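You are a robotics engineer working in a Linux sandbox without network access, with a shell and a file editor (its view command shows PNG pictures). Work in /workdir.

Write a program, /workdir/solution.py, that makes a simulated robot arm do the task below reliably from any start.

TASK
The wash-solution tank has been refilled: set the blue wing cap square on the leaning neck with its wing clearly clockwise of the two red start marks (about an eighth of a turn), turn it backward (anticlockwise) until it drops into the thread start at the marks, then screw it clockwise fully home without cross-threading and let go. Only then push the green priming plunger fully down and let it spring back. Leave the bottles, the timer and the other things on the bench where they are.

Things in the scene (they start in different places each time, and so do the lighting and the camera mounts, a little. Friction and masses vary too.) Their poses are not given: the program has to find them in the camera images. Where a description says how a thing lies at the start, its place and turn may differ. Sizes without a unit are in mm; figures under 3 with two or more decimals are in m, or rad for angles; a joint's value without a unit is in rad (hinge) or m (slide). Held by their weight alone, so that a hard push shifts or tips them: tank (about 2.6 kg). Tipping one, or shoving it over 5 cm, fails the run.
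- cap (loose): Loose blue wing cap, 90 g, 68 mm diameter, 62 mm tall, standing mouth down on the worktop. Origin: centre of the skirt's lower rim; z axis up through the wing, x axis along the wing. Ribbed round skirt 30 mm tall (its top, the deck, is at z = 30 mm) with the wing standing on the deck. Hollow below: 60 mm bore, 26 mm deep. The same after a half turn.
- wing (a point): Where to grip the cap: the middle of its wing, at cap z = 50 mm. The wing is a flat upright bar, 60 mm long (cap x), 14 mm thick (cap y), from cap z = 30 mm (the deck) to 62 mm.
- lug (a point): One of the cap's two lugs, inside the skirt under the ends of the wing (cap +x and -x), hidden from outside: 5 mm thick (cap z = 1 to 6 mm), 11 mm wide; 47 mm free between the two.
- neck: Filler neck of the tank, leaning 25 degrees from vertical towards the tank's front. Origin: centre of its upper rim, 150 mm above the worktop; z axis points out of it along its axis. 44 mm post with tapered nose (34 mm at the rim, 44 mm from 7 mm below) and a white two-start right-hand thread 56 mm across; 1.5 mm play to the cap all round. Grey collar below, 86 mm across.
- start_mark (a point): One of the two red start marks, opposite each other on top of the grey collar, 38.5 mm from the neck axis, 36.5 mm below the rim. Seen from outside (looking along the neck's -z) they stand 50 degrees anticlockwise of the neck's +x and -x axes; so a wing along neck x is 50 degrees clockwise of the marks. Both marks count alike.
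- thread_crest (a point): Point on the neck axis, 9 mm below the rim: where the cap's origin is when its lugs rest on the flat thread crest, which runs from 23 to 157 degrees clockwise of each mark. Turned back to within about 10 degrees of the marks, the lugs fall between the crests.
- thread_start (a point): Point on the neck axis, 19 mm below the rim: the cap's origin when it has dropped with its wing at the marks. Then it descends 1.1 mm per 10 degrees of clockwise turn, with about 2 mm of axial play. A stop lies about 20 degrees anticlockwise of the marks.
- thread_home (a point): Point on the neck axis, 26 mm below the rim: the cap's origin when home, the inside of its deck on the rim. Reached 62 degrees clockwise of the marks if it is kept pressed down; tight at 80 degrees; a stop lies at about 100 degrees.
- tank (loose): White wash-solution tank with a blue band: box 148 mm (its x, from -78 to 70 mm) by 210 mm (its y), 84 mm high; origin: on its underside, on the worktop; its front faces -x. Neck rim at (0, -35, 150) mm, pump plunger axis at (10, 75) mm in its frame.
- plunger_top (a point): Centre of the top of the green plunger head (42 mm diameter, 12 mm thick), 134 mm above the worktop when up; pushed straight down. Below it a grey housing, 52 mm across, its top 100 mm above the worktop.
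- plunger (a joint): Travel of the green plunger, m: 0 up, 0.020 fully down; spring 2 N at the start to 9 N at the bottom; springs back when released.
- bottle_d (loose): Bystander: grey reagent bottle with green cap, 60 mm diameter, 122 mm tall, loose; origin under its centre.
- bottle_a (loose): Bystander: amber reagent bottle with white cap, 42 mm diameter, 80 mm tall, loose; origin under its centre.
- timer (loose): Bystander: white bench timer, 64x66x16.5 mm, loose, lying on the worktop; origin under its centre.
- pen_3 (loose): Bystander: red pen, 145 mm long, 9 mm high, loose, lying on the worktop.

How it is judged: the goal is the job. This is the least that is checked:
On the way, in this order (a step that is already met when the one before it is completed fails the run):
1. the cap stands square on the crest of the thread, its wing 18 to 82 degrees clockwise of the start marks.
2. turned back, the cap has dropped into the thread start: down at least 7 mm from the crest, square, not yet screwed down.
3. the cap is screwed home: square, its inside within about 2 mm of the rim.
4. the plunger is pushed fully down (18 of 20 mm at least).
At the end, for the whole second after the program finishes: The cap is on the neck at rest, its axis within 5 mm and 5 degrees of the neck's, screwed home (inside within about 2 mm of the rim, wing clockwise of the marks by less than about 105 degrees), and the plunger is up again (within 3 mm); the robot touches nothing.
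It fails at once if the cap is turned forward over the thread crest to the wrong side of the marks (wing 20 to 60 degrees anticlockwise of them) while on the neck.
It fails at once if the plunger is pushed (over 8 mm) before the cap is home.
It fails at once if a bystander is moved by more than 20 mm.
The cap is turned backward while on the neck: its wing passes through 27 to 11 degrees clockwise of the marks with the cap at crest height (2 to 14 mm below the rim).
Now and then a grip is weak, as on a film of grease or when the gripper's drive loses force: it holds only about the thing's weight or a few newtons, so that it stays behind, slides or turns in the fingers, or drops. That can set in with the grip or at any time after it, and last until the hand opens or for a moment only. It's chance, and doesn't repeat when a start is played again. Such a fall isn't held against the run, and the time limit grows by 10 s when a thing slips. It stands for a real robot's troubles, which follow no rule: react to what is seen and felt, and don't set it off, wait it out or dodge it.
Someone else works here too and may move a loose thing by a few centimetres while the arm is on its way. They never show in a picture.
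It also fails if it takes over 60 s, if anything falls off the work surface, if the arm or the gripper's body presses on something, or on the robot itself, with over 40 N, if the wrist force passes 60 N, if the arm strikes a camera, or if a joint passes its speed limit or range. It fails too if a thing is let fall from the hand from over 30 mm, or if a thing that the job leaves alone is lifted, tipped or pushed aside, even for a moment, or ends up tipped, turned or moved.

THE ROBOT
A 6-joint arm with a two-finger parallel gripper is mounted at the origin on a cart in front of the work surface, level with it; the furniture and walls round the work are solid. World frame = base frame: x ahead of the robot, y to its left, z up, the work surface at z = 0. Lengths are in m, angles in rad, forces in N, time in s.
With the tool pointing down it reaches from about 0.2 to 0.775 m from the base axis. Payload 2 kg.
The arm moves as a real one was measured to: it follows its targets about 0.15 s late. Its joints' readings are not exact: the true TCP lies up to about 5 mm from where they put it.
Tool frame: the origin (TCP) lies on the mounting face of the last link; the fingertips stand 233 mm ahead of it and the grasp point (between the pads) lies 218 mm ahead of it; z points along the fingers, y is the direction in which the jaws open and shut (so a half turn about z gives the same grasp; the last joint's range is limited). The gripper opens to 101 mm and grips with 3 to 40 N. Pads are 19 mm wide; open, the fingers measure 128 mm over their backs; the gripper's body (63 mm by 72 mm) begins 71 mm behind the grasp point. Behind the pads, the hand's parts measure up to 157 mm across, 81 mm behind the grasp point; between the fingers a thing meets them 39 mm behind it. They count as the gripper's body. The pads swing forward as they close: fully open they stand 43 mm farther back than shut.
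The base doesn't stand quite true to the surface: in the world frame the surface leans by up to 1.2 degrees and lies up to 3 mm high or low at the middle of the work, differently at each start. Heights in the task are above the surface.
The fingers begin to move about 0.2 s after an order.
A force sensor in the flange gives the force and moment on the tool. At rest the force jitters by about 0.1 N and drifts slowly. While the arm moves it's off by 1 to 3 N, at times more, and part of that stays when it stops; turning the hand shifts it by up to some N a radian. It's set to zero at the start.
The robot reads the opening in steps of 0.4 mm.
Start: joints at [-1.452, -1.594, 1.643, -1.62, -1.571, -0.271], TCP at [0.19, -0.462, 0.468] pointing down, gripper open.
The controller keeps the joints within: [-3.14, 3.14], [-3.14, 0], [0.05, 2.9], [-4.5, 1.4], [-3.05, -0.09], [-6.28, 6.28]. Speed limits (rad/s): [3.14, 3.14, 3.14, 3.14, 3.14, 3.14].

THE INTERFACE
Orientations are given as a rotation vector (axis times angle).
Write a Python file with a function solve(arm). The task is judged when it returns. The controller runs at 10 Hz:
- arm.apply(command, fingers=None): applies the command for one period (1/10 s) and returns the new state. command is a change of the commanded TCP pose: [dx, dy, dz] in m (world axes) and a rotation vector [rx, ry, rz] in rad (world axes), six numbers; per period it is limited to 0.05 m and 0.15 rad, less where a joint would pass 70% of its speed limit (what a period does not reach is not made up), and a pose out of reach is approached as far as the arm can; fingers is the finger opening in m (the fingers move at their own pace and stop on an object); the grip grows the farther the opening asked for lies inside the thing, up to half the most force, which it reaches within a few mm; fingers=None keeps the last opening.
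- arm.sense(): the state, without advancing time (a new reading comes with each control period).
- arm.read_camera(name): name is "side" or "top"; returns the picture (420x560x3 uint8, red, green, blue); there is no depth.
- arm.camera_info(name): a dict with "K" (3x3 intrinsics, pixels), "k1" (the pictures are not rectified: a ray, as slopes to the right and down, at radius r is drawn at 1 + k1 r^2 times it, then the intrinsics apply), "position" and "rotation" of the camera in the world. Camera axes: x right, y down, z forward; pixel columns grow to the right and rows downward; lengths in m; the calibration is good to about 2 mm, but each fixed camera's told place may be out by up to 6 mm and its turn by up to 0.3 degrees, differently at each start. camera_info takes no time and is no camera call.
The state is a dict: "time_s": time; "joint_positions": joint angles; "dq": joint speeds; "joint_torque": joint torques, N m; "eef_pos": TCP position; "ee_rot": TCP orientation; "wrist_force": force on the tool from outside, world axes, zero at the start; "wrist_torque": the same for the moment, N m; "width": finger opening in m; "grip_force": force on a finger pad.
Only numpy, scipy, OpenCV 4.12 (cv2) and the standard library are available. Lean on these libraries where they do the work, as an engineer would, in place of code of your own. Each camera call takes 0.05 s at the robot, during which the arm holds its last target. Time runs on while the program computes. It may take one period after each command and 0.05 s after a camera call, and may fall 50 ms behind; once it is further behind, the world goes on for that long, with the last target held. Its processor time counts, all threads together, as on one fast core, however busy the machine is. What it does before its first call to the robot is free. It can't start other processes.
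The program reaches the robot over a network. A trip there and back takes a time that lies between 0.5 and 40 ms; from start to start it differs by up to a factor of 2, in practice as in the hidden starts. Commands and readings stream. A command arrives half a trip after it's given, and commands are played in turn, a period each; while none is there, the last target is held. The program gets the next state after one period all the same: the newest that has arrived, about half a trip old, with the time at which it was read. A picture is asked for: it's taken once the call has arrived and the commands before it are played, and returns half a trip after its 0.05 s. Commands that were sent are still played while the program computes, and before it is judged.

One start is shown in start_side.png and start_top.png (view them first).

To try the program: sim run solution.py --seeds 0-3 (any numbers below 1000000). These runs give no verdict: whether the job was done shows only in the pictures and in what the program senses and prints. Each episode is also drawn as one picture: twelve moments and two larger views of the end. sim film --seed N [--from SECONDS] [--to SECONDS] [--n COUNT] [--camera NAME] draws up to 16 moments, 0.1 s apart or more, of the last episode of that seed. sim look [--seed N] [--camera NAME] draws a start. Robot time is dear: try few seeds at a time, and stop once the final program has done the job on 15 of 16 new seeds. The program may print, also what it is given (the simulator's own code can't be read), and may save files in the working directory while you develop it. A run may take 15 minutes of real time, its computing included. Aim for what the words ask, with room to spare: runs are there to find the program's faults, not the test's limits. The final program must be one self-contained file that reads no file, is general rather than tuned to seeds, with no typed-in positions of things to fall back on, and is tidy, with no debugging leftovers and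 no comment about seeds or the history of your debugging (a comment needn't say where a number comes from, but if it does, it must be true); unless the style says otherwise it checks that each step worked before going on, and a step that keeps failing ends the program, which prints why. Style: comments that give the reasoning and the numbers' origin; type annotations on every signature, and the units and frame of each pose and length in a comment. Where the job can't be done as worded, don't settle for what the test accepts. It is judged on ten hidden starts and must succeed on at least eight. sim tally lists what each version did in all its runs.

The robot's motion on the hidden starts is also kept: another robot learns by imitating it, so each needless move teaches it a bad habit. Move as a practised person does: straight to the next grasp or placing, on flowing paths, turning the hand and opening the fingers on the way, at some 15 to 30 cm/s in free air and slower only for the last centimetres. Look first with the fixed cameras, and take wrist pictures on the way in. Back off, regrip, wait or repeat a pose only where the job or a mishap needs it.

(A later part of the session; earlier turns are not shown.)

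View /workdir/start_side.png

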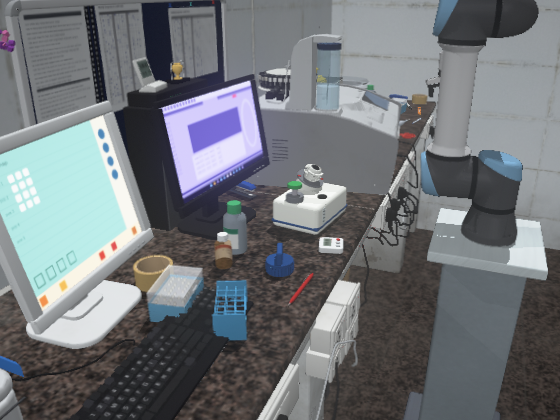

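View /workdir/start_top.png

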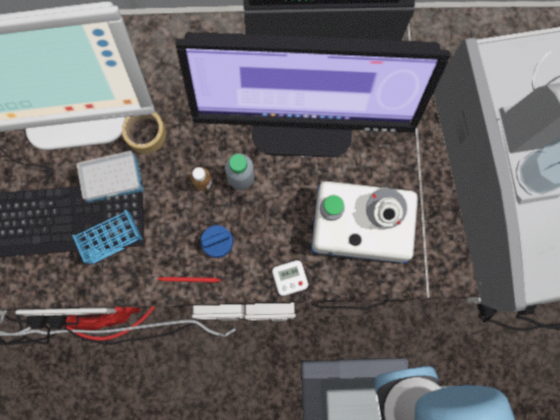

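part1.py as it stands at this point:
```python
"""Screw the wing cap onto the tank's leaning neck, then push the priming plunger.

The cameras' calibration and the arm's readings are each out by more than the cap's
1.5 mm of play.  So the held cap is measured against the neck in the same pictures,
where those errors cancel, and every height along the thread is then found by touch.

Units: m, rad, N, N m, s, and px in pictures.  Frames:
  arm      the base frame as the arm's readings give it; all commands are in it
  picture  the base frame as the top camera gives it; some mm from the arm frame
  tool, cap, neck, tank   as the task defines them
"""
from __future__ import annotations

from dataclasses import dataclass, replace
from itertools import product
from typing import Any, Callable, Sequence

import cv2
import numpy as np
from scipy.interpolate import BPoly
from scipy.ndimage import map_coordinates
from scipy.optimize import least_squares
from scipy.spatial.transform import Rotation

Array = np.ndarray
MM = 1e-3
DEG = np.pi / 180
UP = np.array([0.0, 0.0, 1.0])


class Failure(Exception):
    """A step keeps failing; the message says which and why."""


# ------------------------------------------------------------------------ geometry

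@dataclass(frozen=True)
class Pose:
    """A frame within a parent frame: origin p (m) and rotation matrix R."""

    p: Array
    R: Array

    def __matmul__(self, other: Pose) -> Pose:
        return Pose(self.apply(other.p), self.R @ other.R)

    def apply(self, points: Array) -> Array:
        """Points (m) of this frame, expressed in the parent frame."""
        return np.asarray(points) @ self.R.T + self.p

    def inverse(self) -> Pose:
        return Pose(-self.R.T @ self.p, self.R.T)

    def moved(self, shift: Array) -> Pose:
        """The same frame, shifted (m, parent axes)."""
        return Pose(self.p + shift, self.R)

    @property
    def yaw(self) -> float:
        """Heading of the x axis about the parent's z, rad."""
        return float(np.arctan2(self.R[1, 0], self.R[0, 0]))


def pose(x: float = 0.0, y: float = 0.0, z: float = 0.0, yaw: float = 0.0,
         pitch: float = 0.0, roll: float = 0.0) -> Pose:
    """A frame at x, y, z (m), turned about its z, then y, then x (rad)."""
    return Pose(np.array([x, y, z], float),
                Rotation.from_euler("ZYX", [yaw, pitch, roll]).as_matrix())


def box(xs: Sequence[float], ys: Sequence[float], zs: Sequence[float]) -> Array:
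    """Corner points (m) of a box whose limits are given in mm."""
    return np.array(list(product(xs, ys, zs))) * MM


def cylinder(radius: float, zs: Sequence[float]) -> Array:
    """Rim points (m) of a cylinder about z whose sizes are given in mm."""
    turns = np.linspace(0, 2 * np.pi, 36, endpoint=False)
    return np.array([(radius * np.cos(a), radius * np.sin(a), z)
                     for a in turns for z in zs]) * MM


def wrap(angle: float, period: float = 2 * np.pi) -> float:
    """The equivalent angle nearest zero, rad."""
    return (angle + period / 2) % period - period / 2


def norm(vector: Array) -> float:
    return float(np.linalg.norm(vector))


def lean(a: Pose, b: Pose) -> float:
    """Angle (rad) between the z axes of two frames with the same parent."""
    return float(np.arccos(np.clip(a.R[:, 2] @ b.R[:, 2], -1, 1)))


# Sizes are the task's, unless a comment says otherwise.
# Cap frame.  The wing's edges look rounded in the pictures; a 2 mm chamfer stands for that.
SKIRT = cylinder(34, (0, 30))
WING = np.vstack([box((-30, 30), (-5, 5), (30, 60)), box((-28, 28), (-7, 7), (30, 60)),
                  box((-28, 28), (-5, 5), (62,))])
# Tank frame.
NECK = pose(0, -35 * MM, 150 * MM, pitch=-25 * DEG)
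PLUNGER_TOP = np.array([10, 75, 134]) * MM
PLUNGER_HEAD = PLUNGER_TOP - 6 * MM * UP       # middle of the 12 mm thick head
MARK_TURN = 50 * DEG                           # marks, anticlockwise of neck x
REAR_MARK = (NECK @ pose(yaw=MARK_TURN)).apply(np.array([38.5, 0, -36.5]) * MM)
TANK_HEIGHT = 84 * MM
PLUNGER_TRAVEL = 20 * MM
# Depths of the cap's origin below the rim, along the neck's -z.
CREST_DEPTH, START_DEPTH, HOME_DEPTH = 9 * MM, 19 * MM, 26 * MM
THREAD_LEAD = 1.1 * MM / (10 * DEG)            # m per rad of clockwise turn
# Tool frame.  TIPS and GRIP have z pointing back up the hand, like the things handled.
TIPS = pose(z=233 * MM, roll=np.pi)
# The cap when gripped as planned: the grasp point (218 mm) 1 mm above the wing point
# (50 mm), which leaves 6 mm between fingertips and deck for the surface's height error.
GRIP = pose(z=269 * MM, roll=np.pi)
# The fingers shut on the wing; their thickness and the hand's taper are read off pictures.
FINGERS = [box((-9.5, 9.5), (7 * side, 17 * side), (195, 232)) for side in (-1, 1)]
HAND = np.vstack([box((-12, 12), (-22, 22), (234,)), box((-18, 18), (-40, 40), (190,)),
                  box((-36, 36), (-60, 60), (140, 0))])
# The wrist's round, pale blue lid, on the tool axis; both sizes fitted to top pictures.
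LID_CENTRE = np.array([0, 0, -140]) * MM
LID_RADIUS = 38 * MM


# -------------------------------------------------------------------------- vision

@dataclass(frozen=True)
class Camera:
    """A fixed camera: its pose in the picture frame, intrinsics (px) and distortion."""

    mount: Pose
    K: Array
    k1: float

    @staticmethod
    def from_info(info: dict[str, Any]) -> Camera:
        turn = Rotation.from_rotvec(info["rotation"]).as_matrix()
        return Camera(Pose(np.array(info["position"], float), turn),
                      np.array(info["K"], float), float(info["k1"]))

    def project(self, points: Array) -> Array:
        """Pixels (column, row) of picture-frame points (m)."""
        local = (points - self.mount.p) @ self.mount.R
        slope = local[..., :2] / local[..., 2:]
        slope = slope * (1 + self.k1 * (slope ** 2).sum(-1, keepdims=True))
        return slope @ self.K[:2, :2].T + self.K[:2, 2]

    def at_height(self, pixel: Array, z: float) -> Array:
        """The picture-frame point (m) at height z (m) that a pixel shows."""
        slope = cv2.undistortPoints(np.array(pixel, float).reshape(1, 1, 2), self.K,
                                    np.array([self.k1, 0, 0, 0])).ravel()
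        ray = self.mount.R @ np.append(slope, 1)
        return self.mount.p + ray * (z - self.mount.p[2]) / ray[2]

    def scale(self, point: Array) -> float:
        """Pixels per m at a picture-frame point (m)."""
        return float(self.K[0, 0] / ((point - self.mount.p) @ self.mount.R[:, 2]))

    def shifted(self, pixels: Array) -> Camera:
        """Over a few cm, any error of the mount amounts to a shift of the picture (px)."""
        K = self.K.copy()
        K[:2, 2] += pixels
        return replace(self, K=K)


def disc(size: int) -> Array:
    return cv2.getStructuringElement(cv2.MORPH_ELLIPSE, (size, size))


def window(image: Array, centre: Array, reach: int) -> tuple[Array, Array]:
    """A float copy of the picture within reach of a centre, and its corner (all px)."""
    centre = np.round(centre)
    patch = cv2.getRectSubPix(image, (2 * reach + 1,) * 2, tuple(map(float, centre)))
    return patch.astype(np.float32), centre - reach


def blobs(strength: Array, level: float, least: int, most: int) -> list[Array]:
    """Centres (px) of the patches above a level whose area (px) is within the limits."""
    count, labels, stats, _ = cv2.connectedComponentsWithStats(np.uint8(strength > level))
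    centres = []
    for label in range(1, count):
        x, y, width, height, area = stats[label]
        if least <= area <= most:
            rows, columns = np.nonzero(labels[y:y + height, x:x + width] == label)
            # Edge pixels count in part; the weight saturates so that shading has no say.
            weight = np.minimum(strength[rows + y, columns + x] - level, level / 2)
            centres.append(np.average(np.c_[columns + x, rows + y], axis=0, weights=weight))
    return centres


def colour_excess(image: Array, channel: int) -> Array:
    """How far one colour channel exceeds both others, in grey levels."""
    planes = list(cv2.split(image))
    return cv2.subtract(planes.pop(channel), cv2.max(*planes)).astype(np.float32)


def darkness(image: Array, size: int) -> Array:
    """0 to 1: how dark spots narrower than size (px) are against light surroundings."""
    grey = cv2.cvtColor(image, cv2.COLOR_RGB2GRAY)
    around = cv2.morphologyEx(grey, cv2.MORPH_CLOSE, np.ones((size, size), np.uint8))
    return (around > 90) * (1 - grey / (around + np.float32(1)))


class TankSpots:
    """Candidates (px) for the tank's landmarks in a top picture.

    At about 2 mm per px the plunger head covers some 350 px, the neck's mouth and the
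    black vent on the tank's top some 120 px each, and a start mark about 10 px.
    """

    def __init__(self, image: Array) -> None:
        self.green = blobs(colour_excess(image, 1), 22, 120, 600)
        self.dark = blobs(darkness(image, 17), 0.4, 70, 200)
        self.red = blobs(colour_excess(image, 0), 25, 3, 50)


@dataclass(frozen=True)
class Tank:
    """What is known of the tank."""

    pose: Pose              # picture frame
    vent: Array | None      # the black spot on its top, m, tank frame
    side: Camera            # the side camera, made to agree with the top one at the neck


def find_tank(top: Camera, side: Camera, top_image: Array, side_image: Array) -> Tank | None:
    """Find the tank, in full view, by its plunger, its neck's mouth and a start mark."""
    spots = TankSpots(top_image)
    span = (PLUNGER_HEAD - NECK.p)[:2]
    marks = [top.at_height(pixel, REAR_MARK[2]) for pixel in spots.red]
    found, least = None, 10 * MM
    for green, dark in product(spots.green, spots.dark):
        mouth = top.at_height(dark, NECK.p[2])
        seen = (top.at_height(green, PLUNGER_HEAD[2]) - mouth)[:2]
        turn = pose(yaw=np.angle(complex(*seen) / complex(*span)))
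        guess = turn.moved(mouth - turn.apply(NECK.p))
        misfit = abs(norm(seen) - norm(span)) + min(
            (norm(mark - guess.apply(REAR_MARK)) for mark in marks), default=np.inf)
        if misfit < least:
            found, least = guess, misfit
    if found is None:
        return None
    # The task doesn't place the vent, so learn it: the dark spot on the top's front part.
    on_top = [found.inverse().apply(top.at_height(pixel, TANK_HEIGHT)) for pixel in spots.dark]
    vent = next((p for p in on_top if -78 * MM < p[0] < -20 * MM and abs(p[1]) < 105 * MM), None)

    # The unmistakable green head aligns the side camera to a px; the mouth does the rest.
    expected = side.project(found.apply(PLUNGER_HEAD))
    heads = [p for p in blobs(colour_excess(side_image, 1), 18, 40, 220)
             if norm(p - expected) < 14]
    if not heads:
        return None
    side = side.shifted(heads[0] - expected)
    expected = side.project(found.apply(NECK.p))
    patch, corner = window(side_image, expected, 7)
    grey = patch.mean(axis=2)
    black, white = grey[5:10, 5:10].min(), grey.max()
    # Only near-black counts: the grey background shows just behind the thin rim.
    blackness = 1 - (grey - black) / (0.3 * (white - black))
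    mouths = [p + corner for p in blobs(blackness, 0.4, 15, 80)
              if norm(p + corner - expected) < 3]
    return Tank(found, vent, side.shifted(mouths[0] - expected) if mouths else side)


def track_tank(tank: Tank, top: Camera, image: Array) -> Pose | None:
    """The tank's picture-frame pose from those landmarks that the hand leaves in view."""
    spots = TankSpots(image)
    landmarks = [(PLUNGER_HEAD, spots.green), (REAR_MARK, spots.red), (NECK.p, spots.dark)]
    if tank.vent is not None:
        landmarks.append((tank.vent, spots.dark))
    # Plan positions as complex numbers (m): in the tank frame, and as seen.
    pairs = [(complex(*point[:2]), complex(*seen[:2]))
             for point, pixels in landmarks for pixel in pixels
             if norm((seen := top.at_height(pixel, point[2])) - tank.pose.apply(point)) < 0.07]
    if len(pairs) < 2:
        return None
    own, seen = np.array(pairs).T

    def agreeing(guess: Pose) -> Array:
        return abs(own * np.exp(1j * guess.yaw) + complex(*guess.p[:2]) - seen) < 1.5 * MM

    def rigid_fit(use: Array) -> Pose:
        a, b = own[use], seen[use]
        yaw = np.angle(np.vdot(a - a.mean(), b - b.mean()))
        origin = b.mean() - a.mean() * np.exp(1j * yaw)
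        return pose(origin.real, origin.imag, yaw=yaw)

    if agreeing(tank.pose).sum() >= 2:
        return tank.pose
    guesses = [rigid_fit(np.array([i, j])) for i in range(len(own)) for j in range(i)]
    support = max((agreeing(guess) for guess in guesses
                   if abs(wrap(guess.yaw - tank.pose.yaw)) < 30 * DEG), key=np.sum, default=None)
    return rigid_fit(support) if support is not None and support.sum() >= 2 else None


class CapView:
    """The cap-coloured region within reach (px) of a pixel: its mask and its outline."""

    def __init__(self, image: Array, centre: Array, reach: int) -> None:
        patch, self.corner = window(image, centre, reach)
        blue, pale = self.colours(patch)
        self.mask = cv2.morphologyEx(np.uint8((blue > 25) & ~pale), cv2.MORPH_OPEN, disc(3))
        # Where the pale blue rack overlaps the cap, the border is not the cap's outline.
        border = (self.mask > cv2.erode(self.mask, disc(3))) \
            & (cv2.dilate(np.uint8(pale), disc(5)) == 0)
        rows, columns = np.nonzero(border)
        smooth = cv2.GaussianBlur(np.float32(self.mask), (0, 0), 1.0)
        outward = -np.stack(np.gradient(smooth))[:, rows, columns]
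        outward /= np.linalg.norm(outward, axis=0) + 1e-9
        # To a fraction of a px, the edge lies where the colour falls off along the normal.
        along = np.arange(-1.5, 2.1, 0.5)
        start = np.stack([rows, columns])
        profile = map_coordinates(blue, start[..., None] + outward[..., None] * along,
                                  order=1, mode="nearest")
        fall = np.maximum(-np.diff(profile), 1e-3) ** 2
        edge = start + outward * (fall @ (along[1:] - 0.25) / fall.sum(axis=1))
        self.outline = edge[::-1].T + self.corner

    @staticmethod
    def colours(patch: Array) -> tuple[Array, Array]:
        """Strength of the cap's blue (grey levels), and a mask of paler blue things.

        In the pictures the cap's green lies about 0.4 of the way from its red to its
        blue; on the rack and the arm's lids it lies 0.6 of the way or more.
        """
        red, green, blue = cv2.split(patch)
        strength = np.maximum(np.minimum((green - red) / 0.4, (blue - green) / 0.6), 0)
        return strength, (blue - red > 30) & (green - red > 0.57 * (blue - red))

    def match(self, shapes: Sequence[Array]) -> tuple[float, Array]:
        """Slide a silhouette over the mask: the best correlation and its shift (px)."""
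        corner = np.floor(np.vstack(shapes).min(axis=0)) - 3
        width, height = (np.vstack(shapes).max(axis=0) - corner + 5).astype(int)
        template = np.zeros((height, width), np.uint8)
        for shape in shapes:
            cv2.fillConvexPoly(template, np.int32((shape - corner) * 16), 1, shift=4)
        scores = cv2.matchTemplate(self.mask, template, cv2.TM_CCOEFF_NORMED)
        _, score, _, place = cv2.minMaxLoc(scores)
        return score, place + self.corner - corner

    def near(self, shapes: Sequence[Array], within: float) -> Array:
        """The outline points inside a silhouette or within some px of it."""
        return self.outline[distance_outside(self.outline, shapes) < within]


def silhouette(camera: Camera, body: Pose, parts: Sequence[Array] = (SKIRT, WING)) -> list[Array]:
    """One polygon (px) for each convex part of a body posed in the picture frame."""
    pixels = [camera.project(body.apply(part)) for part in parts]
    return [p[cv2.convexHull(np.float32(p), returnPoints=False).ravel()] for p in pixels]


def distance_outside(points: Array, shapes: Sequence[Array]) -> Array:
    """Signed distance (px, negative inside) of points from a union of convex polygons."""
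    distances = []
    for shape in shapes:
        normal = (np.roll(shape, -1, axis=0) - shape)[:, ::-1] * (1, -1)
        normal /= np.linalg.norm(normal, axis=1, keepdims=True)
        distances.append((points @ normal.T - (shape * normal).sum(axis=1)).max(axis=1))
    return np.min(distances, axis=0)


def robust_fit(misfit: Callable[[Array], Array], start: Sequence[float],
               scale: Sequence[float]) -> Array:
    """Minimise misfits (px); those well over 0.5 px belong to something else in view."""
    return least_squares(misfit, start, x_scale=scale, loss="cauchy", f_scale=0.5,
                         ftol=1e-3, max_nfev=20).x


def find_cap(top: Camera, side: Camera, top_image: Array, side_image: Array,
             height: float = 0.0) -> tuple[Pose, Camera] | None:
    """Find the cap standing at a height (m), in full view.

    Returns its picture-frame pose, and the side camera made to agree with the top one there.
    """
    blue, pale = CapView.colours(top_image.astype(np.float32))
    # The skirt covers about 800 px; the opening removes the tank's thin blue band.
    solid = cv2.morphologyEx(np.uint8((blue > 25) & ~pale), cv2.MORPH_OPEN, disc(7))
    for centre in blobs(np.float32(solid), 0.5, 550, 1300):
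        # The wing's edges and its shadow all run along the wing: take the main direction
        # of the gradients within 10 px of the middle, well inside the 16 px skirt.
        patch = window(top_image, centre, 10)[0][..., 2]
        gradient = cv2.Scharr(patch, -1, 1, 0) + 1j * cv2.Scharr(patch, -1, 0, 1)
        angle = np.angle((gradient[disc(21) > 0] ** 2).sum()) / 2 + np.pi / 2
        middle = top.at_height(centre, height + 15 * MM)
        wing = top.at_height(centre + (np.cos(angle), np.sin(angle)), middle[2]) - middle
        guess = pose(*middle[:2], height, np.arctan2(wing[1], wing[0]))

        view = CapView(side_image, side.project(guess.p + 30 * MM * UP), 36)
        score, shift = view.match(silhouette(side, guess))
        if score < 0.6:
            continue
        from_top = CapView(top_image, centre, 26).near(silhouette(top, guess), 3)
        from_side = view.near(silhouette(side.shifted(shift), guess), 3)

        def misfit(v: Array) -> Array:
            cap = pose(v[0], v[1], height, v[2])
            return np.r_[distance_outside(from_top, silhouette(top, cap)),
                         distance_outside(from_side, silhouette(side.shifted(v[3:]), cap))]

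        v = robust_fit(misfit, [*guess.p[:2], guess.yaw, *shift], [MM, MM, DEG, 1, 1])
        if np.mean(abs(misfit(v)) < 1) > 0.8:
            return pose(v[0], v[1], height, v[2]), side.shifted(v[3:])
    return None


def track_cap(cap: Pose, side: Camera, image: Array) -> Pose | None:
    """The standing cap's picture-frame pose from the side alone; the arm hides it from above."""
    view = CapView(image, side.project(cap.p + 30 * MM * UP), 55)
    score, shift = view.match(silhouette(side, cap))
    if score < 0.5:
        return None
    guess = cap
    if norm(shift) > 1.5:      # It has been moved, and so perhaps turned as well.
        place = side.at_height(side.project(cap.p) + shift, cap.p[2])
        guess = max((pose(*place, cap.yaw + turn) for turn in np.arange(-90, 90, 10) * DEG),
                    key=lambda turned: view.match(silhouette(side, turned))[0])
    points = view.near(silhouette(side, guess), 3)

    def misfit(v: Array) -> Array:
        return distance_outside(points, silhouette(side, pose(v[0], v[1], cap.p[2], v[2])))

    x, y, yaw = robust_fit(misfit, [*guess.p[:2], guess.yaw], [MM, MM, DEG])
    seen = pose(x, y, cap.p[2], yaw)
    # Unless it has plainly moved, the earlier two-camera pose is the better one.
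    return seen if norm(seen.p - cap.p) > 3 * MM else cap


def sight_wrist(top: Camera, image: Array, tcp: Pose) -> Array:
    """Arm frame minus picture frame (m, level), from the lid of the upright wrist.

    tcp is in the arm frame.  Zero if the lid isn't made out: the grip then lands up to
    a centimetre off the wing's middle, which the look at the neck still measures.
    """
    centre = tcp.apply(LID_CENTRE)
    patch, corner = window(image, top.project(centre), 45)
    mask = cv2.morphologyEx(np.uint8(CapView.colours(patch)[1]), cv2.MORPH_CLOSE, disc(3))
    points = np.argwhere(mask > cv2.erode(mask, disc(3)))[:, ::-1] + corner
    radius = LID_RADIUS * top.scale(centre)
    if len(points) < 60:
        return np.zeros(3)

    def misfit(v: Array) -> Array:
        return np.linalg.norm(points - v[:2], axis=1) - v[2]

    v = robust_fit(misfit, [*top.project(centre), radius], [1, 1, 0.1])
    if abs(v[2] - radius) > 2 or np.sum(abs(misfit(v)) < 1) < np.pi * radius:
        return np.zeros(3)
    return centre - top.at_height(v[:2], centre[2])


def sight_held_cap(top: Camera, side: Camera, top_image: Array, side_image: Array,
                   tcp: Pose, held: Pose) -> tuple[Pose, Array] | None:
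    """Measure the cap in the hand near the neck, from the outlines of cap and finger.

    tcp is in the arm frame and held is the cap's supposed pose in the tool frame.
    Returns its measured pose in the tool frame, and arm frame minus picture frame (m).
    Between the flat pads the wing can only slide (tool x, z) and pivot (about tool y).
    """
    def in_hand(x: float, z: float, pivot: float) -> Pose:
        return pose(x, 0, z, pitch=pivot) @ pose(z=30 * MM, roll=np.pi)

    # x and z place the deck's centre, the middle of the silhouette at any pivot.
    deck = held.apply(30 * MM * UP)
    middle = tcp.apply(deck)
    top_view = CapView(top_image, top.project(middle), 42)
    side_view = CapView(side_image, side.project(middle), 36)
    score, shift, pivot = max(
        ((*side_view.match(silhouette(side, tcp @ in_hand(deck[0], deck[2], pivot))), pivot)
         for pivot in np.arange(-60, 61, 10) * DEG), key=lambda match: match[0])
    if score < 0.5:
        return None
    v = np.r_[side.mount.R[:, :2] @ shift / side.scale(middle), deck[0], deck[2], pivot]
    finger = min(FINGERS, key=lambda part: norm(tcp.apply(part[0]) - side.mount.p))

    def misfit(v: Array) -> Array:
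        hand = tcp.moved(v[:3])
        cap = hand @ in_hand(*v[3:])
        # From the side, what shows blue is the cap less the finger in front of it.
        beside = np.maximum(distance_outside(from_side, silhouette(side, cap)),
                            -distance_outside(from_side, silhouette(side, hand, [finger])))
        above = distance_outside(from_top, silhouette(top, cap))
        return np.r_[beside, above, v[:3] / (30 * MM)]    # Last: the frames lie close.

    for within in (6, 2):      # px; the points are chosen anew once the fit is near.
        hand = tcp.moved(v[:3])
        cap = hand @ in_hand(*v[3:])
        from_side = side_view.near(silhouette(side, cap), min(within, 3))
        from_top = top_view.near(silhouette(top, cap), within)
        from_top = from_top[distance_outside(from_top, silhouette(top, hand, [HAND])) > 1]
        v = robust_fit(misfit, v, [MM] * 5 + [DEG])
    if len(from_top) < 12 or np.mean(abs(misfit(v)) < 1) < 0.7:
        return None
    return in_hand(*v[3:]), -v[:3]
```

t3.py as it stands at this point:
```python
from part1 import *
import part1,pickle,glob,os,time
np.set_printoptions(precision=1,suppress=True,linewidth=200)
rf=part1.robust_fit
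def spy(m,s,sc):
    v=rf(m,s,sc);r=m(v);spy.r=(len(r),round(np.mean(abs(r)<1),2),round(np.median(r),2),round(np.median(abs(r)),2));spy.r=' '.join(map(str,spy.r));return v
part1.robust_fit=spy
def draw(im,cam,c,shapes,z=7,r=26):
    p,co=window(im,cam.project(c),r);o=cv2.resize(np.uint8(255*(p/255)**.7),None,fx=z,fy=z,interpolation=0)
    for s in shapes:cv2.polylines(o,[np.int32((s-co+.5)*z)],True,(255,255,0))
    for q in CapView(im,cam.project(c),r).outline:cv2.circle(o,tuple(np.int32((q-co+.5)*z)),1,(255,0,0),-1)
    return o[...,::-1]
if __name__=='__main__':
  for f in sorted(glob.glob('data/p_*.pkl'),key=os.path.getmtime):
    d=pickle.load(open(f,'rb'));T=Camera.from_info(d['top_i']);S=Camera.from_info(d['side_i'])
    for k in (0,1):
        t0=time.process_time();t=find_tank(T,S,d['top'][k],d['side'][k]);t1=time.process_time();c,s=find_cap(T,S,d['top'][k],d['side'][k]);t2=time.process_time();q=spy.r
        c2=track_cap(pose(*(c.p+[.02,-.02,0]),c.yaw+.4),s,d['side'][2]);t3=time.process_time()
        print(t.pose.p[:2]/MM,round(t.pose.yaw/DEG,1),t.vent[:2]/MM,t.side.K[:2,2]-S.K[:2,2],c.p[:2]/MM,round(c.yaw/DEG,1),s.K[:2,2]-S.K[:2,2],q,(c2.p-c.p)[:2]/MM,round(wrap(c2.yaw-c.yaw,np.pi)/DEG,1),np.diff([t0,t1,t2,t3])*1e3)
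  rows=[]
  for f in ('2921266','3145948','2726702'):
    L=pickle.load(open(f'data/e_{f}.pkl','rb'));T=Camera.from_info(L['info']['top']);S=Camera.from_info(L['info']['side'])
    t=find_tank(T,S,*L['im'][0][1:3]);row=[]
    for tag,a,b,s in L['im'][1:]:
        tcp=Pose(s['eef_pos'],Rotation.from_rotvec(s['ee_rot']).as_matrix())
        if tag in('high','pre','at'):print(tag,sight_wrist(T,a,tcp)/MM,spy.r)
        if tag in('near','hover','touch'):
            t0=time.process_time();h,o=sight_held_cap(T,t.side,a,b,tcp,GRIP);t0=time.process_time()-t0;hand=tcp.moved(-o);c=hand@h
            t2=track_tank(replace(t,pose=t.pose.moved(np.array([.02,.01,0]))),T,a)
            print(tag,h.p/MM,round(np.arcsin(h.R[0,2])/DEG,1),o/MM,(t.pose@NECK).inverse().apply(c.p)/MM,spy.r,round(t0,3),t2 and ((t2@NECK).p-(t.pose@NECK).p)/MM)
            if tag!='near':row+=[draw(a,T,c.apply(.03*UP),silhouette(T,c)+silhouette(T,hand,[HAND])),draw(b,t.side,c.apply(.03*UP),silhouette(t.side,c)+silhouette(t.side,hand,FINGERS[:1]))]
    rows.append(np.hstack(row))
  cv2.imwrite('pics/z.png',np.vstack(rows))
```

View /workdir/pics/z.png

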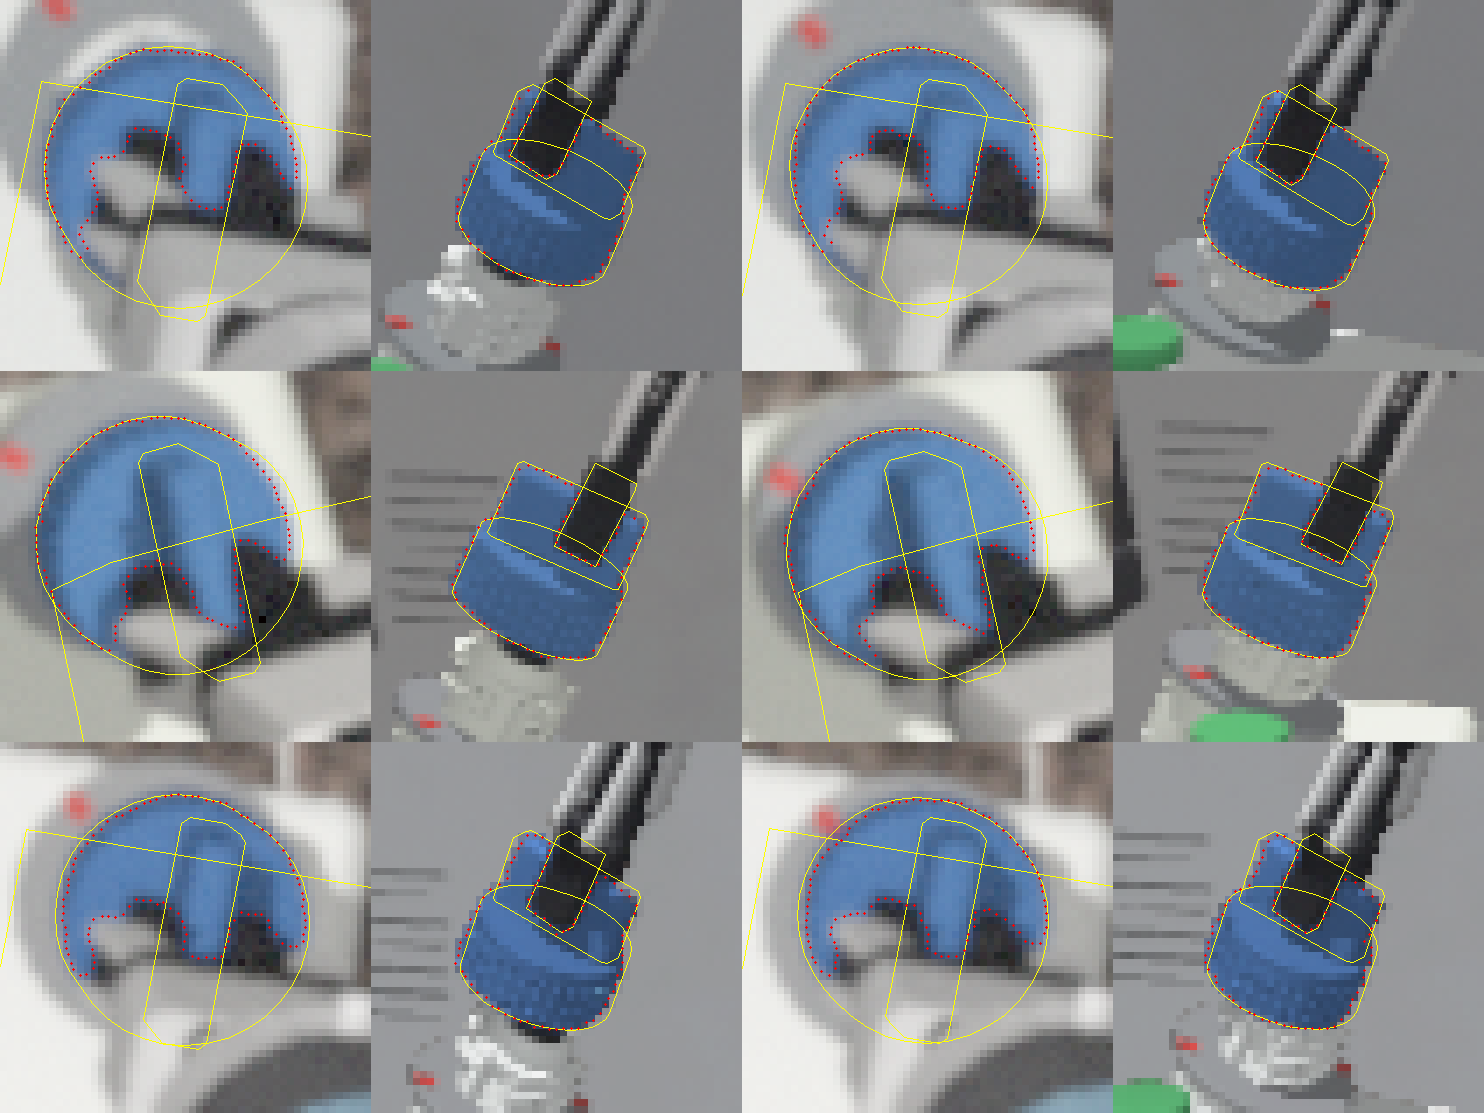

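```bash
cd /workdir; python3 - <<'E'
s=open('part1.py').read()
a=s.index("        # To a fraction of a px");b=s.index("        self.outline = edge")
s=s[:a]+'''        # To a fraction of a px, the edge lies where along the normal the blue falls and
        # the "foreign" colour rises.  The latter is zero on the cap in light and shade
        # alike, so the cap's own shading doesn't pull the edge inward.
        own = patch[self.mask > 0].sum(axis=0) + 1
        foreign = patch[..., 0] - patch[..., 2] * own[0] / own[2]
        along = np.arange(-2.0, 2.6, 0.5)
        start = np.stack([rows, columns])
        samples = start[..., None] + outward[..., None] * along
        fall, rise = (np.diff(map_coordinates(plane, samples, order=1, mode="nearest"))
                      for plane in (-blue, foreign))
        weight = np.maximum(fall, 0.01) * np.maximum(rise, 0.01)
        edge = start + outward * (weight @ (along[1:] - 0.25) / weight.sum(axis=1))
'''+s[b:]
s=s.replace("np.maximum(np.minimum((green - red) / 0.4, (blue - green) / 0.6), 0)","np.minimum((green - red) / 0.4, (blue - green) / 0.6)")
s=s.replace('''HAND = np.vstack([box((-12, 12), (-22, 22), (234,)), box((-18, 18), (-40, 40), (190,)),
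                  box((-36, 36), (-60, 60), (140, 0))])''','''HAND = [np.vstack([box((-10, 10), (-18, 18), (233,)), box((-14, 14), (-38, 38), (140,))]),
        box((-20, 20), (-40, 40), (150, 50)), cylinder(40, (0, 60))]''').replace("[HAND]","HAND")
open('part1.py','w').write(s)
E
sed -i 's/\[HAND\]/HAND/' t3.py
cat > t4.py <<'E'
from part1 import *
import pickle,glob
np.set_printoptions(precision=2,suppress=True,linewidth=200)
D=[];x0=[]
for f in glob.glob('data/p_*.pkl'):
    d=pickle.load(open(f,'rb'));T=Camera.from_info(d['top_i']);S=Camera.from_info(d['side_i'])
    c,s=find_cap(T,S,d['top'][0],d['side'][0])
    D.append((T,s,CapView(d['top'][0],T.project(c.p),30).near(silhouette(T,c),2),CapView(d['side'][0],s.project(c.p),45).near(silhouette(s,c),2)));x0+=[*c.p[:2]/MM,c.yaw/DEG,0,0]
def shape(q):
    r,ch,L,W,H,c1,c2=q
    return np.vstack([cylinder(r,(0,30-ch)),cylinder(r-ch,(30,))]),np.vstack([box((-L,L),(c1-W,W-c1),(30,H-c2)),box((c1-L,L-c1),(-W,W),(30,H-c2)),box((c2-L,L-c2),(c2-W,W-c2),(H,))])
def res(x):
    P=shape(x[:7]);o=[]
    for (T,S,a,b),v in zip(D,x[8:].reshape(-1,5)):
        c=pose(v[0]*MM,v[1]*MM,0,v[2]*DEG);o+=[distance_outside(a,silhouette(T,c,P))-x[7],distance_outside(b,silhouette(S.shifted(v[3:]),c,P))]
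    return np.concatenate(o)
r=least_squares(res,[33.5,1,30,7,62,2,2,0]+x0,loss='cauchy',f_scale=.5,max_nfev=30);print(r.x[:8],np.median(abs(r.fun)))
E
export OMP_NUM_THREADS=1; python3 t4.py; python3 t3.py | tail -18
```

```text
[34.67  3.23 29.43  5.91 60.12  1.36  0.5  -0.1 ] 0.15955303625106226
[583.1  86.9] 5.3 [-48.8  20.6] [-0.6 -0.3] [455.  431.9] 149.5 [ 0.1 -0.9] 188 1.0 0.01 0.14 [ 0. -0.] -0.1 [15.6 19.5 12. ]
[546.1  24.5] -10.1 [-50.1  20.2] [-1.3  1.9] [466.1 303. ] 111.6 [-0.6  1.1] 178 1.0 0.02 0.21 [ 0. -0.] -0.1 [12.5 16.  11.9]
[546.1  24.5] -10.1 [-50.1  20.2] [-1.3  1.9] [466.1 303.1] 111.6 [-0.6  1.1] 178 1.0 0.02 0.19 [ 0.  -0.1] -0.1 [14.4 18.6 11.9]
[554.9  94.3] 8.2 [-50.6  19.7] [-0.   4.3] [503.2 427.4] 151.7 [0.9 5.6] 182 1.0 -0.01 0.16 [ 0.1 -0.1] -0.2 [22.4 20.  12.8]
[554.9  94.3] 8.2 [-50.6  19.6] [-0.   4.3] [503.2 427.4] 151.7 [0.9 5.6] 182 1.0 -0.02 0.18 [ 0. -0.] -0.2 [16.6 18.4 12.7]
[526.6 105. ] 8.5 [-50.1  20. ] [ 1.3 -2.1] [490.4 319.4] 125.9 [ 1.2 -2.3] 195 0.84 -0.0 0.22 [ 0.  -0.1] -0.5 [20.7 19.7 13.3]
[526.6 105. ] 8.5 [-50.1  20. ] [ 1.2 -2.2] [490.4 319.5] 125.3 [ 1.3 -2.3] 196 0.84 0.02 0.23 [ 0.1 -0. ] 0.0 [23.5 19.2 13.5]
[535.6  34.6] 2.7 [-50.1  18.8] [-6.1 -1.3] [520.9 338.6] -120.0 [-6.8 -0.7] 180 0.99 -0.04 0.19 [ 0.1 -0.1] -0.5 [15.  19.1 10. ]
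[535.7  34.6] 2.7 [-50.1  18.8] [-6.1 -1.3] [520.9 338.6] -119.5 [-6.8 -0.7] 180 0.99 -0.05 0.18 [0. 0.] -1.0 [14.5 19.8 12. ]
high [-2.8 -0.2  0. ] 197 0.75 0.12 0.49
pre [-3.4 -0.7  0. ] 181 0.73 0.17 0.47
at [-3.7 -1.1 -0. ] 158 0.79 0.11 0.41
near [ -9.9   0.  269.1] 2.3 [-5.7  0.8 -3.2] [-15.7  79.   36.9] 135 0.98 -0.12 0.21 0.038 [0.2 0.8 0. ]
hover [-10.5   0.  269.8] 2.5 [-5.8  1.6 -3.2] [-3.9 -0.6 15.5] 147 0.99 -0.11 0.28 0.043 [-0.6 -0.3  0. ]
touch [ -9.9   0.  269.9] 2.5 [-5.9  1.9 -3.5] [ -2.3  -0.8 -10.1] 147 0.99 -0.09 0.18 0.036 [ 1. -0.  0.]
high [ 5.9 -4.7  0. ] 198 0.82 0.07 0.41
pre [ 5.1 -5.7  0. ] 144 0.98 -0.0 0.28
at [ 4.8 -5.8  0. ] 135 0.99 -0.01 0.26
Traceback (most recent call last):
  File "/workdir/t3.py", line 28, in <module>
    t0=time.process_time();h,o=sight_held_cap(T,t.side,a,b,tcp,GRIP);t0=time.process_time()-t0;hand=tcp.moved(-o);c=hand@h
                           ^^^
TypeError: cannot unpack non-iterable NoneType object
```

```bash
cd /workdir; python3 - <<'E'
s=open('part1.py').read()
a=s.index("# Cap frame.  The wing");b=s.index("# Tank frame.")
s=s[:a]+'''# Cap frame.  The ribs' extra 0.5 mm and the chamfers are fitted to its outline in pictures.
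SKIRT = np.vstack([cylinder(34.5, (0, 27)), cylinder(31.5, (30,))])
WING = np.vstack([box((-29.5, 29.5), (-4.5, 4.5), (30, 59.5)), box((-28, 28), (-6, 6), (30, 59.5)),
                  box((-26, 26), (-2.5, 2.5), (61.5,))])
'''+s[b:]
open('part1.py','w').write(s)
E
sed -i 's/;return v$/;print("   ",v*[1e3,1e3,1e3,1e3,1e3,57.3],spy.r) if len(v)==6 else 0;return v/' t3.py
export OMP_NUM_THREADS=1;  python3 t3.py | tail -n +25
```

```text
high [-2.8 -0.2  0. ] 197 0.75 0.12 0.49
pre [-3.4 -0.7  0. ] 181 0.73 0.17 0.47
at [-3.7 -1.1 -0. ] 158 0.79 0.11 0.41
    [  5.5  -0.5   3.3  -8.7 238.5  -2.5] 165 0.83 -0.19 0.24
    [  5.6  -0.6   3.2  -8.8 238.5  -2.7] 135 0.99 -0.12 0.21
near [-10.2   0.  268.4] 2.7 [-5.6  0.6 -3.2] [-16.   79.2  37.7] 135 0.99 -0.12 0.21 0.044 [0.2 0.8 0. ]
    [  5.9  -2.    3.1  -9.3 239.4  -3.4] 165 0.87 -0.16 0.28
    [  5.9  -2.1   3.   -9.3 239.4  -3.5] 147 0.98 -0.09 0.25
hover [-11.1   0.  269.3] 3.5 [-5.9  2.1 -3. ] [-4.4 -1.1 15.7] 147 0.98 -0.09 0.25 0.042 [-0.6 -0.3  0. ]
    [  5.9  -1.9   3.5  -8.9 239.2  -2.5] 165 0.88 -0.12 0.2
    [  5.9  -2.1   3.4  -8.9 239.3  -2.7] 146 1.0 -0.09 0.16
touch [-10.3   0.  269.2] 2.7 [-5.9  2.1 -3.4] [-2.7 -1.1 -9.6] 146 1.0 -0.09 0.16 0.042 [ 1. -0.  0.]
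high [ 5.9 -4.7  0. ] 198 0.82 0.07 0.41
pre [ 5.1 -5.7  0. ] 144 0.98 -0.0 0.28
at [ 4.8 -5.8  0. ] 135 0.99 -0.01 0.26
    [ -2.3   5.5   2.9   6.7 242.1  -3.1] 137 0.98 -0.1 0.24
    [ -2.9   7.    3.5   6.9 242.2  -2.6] 141 0.93 -0.12 0.19
near [  5.5   0.  272.2] 2.6 [ 2.9 -7.  -3.5] [23.6 85.  23. ] 141 0.93 -0.12 0.19 0.069 [0. 0. 0.]
    [-50.3  -7.1 121.2   1.7 370.8  -3.2] 157 0.76 -0.19 0.32
    [ -2.    5.6   2.4   6.6 242.   -3.1] 203 0.69 -0.26 0.33
Traceback (most recent call last):
  File "/workdir/t3.py", line 28, in <module>
    t0=time.process_time();h,o=sight_held_cap(T,t.side,a,b,tcp,GRIP);t0=time.process_time()-t0;hand=tcp.moved(-o);c=hand@h
                           ^^^
TypeError: cannot unpack non-iterable NoneType object
```

```bash
cd /workdir; python3 - <<'E'
s=open('part1.py').read()
def rep(a,b):
    global s
    assert a in s,a
    s=s.replace(a,b)
rep('''    return least_squares(misfit, start, x_scale=scale, loss="cauchy", f_scale=0.5,
                         ftol=1e-3, max_nfev=20).x''','''    # Solving for the change, in units of scale, keeps the solver's first steps short.
    change = least_squares(lambda steps: misfit(start + steps * scale), np.zeros(len(start)),
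                           loss="cauchy", f_scale=0.5, ftol=1e-3, max_nfev=20).x
    return start + change * scale''')
rep('''    def match(self, shapes: Sequence[Array]) -> tuple[float, Array]:
        """Slide a silhouette over the mask: the best correlation and its shift (px)."""''','''    def match(self, shapes: Sequence[Array], hidden: Sequence[Array] = ()) -> tuple[float, Array]:
        """Slide a partly hidden silhouette over the mask: best correlation, its shift (px)."""''')
rep('''        for shape in shapes:
            cv2.fillConvexPoly(template, np.int32((shape - corner) * 16), 1, shift=4)
''','''        for value, group in ((1, shapes), (0, hidden)):
            for shape in group:
                cv2.fillConvexPoly(template, np.int32((shape - corner) * 16), value, shift=4)
''')
rep('''    v = np.r_[side.mount.R[:, :2] @ shift / side.scale(middle), deck[0], deck[2], pivot]
''','''    _, top_shift = top_view.match(silhouette(top, tcp @ in_hand(deck[0], deck[2], pivot)),
                                  silhouette(top, tcp, HAND))
    to_pixels = np.vstack([camera.mount.R.T[:2] * camera.scale(middle) for camera in (side, top)])
    v = np.r_[np.linalg.lstsq(to_pixels, np.r_[shift, top_shift])[0], deck[0], deck[2], pivot]
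''')
rep("for within in (6, 2):","for within in (3, 2):");rep("min(within, 3)","within")
a=s.index("    patch, corner = window(image, top.project(centre), 45)");b=s.index("def sight_held_cap")
s=s[:a]+'''    radius = round(LID_RADIUS * top.scale(centre))
    template = np.pad(disc(2 * radius + 1), 3)
    patch, corner = window(image, top.project(centre), radius + 15)
    scores = cv2.matchTemplate(np.uint8(CapView.colours(patch)[1]), template,
                               cv2.TM_CCOEFF_NORMED)
    _, score, _, place = cv2.minMaxLoc(scores)
    if score < 0.5:
        return np.zeros(3)
    return centre - top.at_height(corner + place + radius + 3, centre[2])


'''+s[b:]
open('part1.py','w').write(s)
E
sed -i "s/        if tag in('near','hover','touch'):/        if tag in('grip','lift'):print(tag);sight_held_cap(T,t.side,a,b,tcp,GRIP)\n&/" t3.py
export OMP_NUM_THREADS=1;  python3 t3.py | tail -n +25
```

```text
high [-2.6 -0.8  0. ] 89 1.0 -0.02 0.12
pre [-3.8 -1.   0. ] 89 1.0 -0.02 0.12
at [-4.2 -0.6  0. ] 89 1.0 -0.02 0.12
grip
    [ 41.1  -1.4 -20.5  -5.8 223.3  23.3] 61 0.44 -0.5 1.2
    [ 41.5  -2.5 -21.4  -6.3 223.2  17.9] 66 0.45 -0.37 1.2
lift
    [  1.3  52.9   5.9   3.1 217.6   9. ] 103 0.5 0.02 0.99
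    [  0.3  55.3   6.8   3.2 217.6   9.8] 104 0.51 0.02 0.97
    [  5.5  -0.3   3.3  -8.8 238.5  -2.5] 169 0.8 -0.2 0.26
    [  5.6  -0.6   3.2  -8.8 238.5  -2.7] 135 0.99 -0.12 0.21
near [-10.2   0.  268.4] 2.7 [-5.6  0.6 -3.2] [-16.   79.2  37.7] 135 0.99 -0.12 0.21 0.043 [0.2 0.8 0. ]
    [  5.9  -2.    3.1  -9.4 239.4  -3.3] 175 0.82 -0.22 0.32
    [  5.9  -2.1   3.   -9.3 239.4  -3.5] 147 0.98 -0.09 0.25
hover [-11.1   0.  269.3] 3.5 [-5.9  2.1 -3. ] [-4.4 -1.1 15.7] 147 0.98 -0.09 0.25 0.043 [-0.6 -0.3  0. ]
    [  5.9  -2.    3.5  -8.9 239.3  -2.5] 169 0.86 -0.13 0.2
    [  5.9  -2.1   3.4  -8.9 239.3  -2.7] 146 1.0 -0.09 0.16
touch [-10.3   0.  269.2] 2.7 [-5.9  2.1 -3.4] [-2.7 -1.1 -9.6] 146 1.0 -0.09 0.16 0.05 [ 1. -0.  0.]
high [ 6.1 -4.1  0. ] 146 1.0 -0.09 0.16
pre [ 5.5 -6.8  0. ] 146 1.0 -0.09 0.16
at [ 4.9 -5.2  0. ] 146 1.0 -0.09 0.16
grip
    [ 14.4  62.6  -2.7  10.7 216.7 -19.3] 46 0.57 0.17 0.87
    [ 14.3  62.8  -2.5  12.  217.6 -19.6] 39 0.64 -0.08 0.57
lift
    [ 10.5  22.7  11.5   1.7 244.5 -11.8] 37 0.65 -0.16 0.72
    [ 10.5  22.5  11.4   1.3 244.1 -11.4] 40 0.68 -0.17 0.68
    [ -2.7   6.5   3.3   6.8 242.1  -2.9] 138 0.99 -0.13 0.23
    [ -2.9   7.    3.5   6.9 242.2  -2.6] 141 0.93 -0.12 0.19
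near [  5.5   0.  272.2] 2.6 [ 2.9 -7.  -3.5] [23.6 85.  23. ] 141 0.93 -0.12 0.19 0.057 [0. 0. 0.]
    [ -1.9   5.4   2.4   6.6 241.9  -3.1] 156 0.9 -0.11 0.22
    [ -1.9   5.5   2.4   6.6 241.9  -3.1] 160 0.88 -0.12 0.23
hover [  4.9   0.  271.9] 3.1 [ 1.9 -5.5 -2.4] [ 5.4  5.7 15.4] 160 0.88 -0.12 0.23 0.04 [-0.3  0.   0. ]
    [ -2.2   5.7   2.7   5.7 242.4  -4.5] 157 0.96 -0.12 0.18
    [ -2.2   5.8   2.7   5.7 242.4  -4.5] 161 0.93 -0.14 0.18
touch [  3.3   0.  272.4] 4.5 [ 2.2 -5.8 -2.7] [ 3.5  6.1 -8.1] 161 0.93 -0.14 0.18 0.045 [-0.2  0.1  0. ]
high [-2.2 -2.4  0. ] 161 0.93 -0.14 0.18
pre [-4.1 -4.2  0. ] 161 0.93 -0.14 0.18
at [-4.2 -4.3  0. ] 161 0.93 -0.14 0.18
grip
    [ 43.5  23.7  -8.5  -2.9 225.9  -0.8] 68 0.54 0.03 0.75
    [ 43.4  24.6  -8.2  -2.5 225.1   0.9] 59 0.64 -0.07 0.49
lift
    [  1.8  60.5  14.3   0.3 223.7   7.4] 104 0.5 -0.36 0.99
    [  0.9  62.5  15.1   0.9 224.6   7.6] 111 0.57 -0.41 0.68
    [  6.9   1.8   7.4   0.3 240.9  -3.9] 123 0.97 -0.09 0.19
    [  6.9   1.8   7.4   0.3 240.9  -3.8] 123 0.97 -0.1 0.19
near [ -1.7   0.  270.8] 3.8 [-6.9 -1.8 -7.4] [-8.  81.6 40.2] 123 0.97 -0.1 0.19 0.039 [ 0. -0.  0.]
    [  7.9  -0.4   7.2  -0.6 241.3  -2.8] 142 0.94 -0.17 0.3
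    [  7.9  -0.4   7.1  -0.6 241.2  -2.8] 140 0.95 -0.17 0.3
hover [ -2.1   0.  271.2] 2.8 [-7.9  0.4 -7.1] [ 7.8  1.5 16.9] 140 0.95 -0.17 0.3 0.031 [-0.   0.1  0. ]
    [  8.1  -0.5   7.4  -1.1 240.8  -3.4] 141 0.94 -0.13 0.25
    [  8.1  -0.5   7.4  -1.1 240.8  -3.5] 140 0.94 -0.13 0.24
touch [ -2.9   0.  270.8] 3.5 [-8.1  0.5 -7.4] [ 7.8  1.5 -1.8] 140 0.94 -0.13 0.24 0.031 [0.4 0.1 0. ]
```

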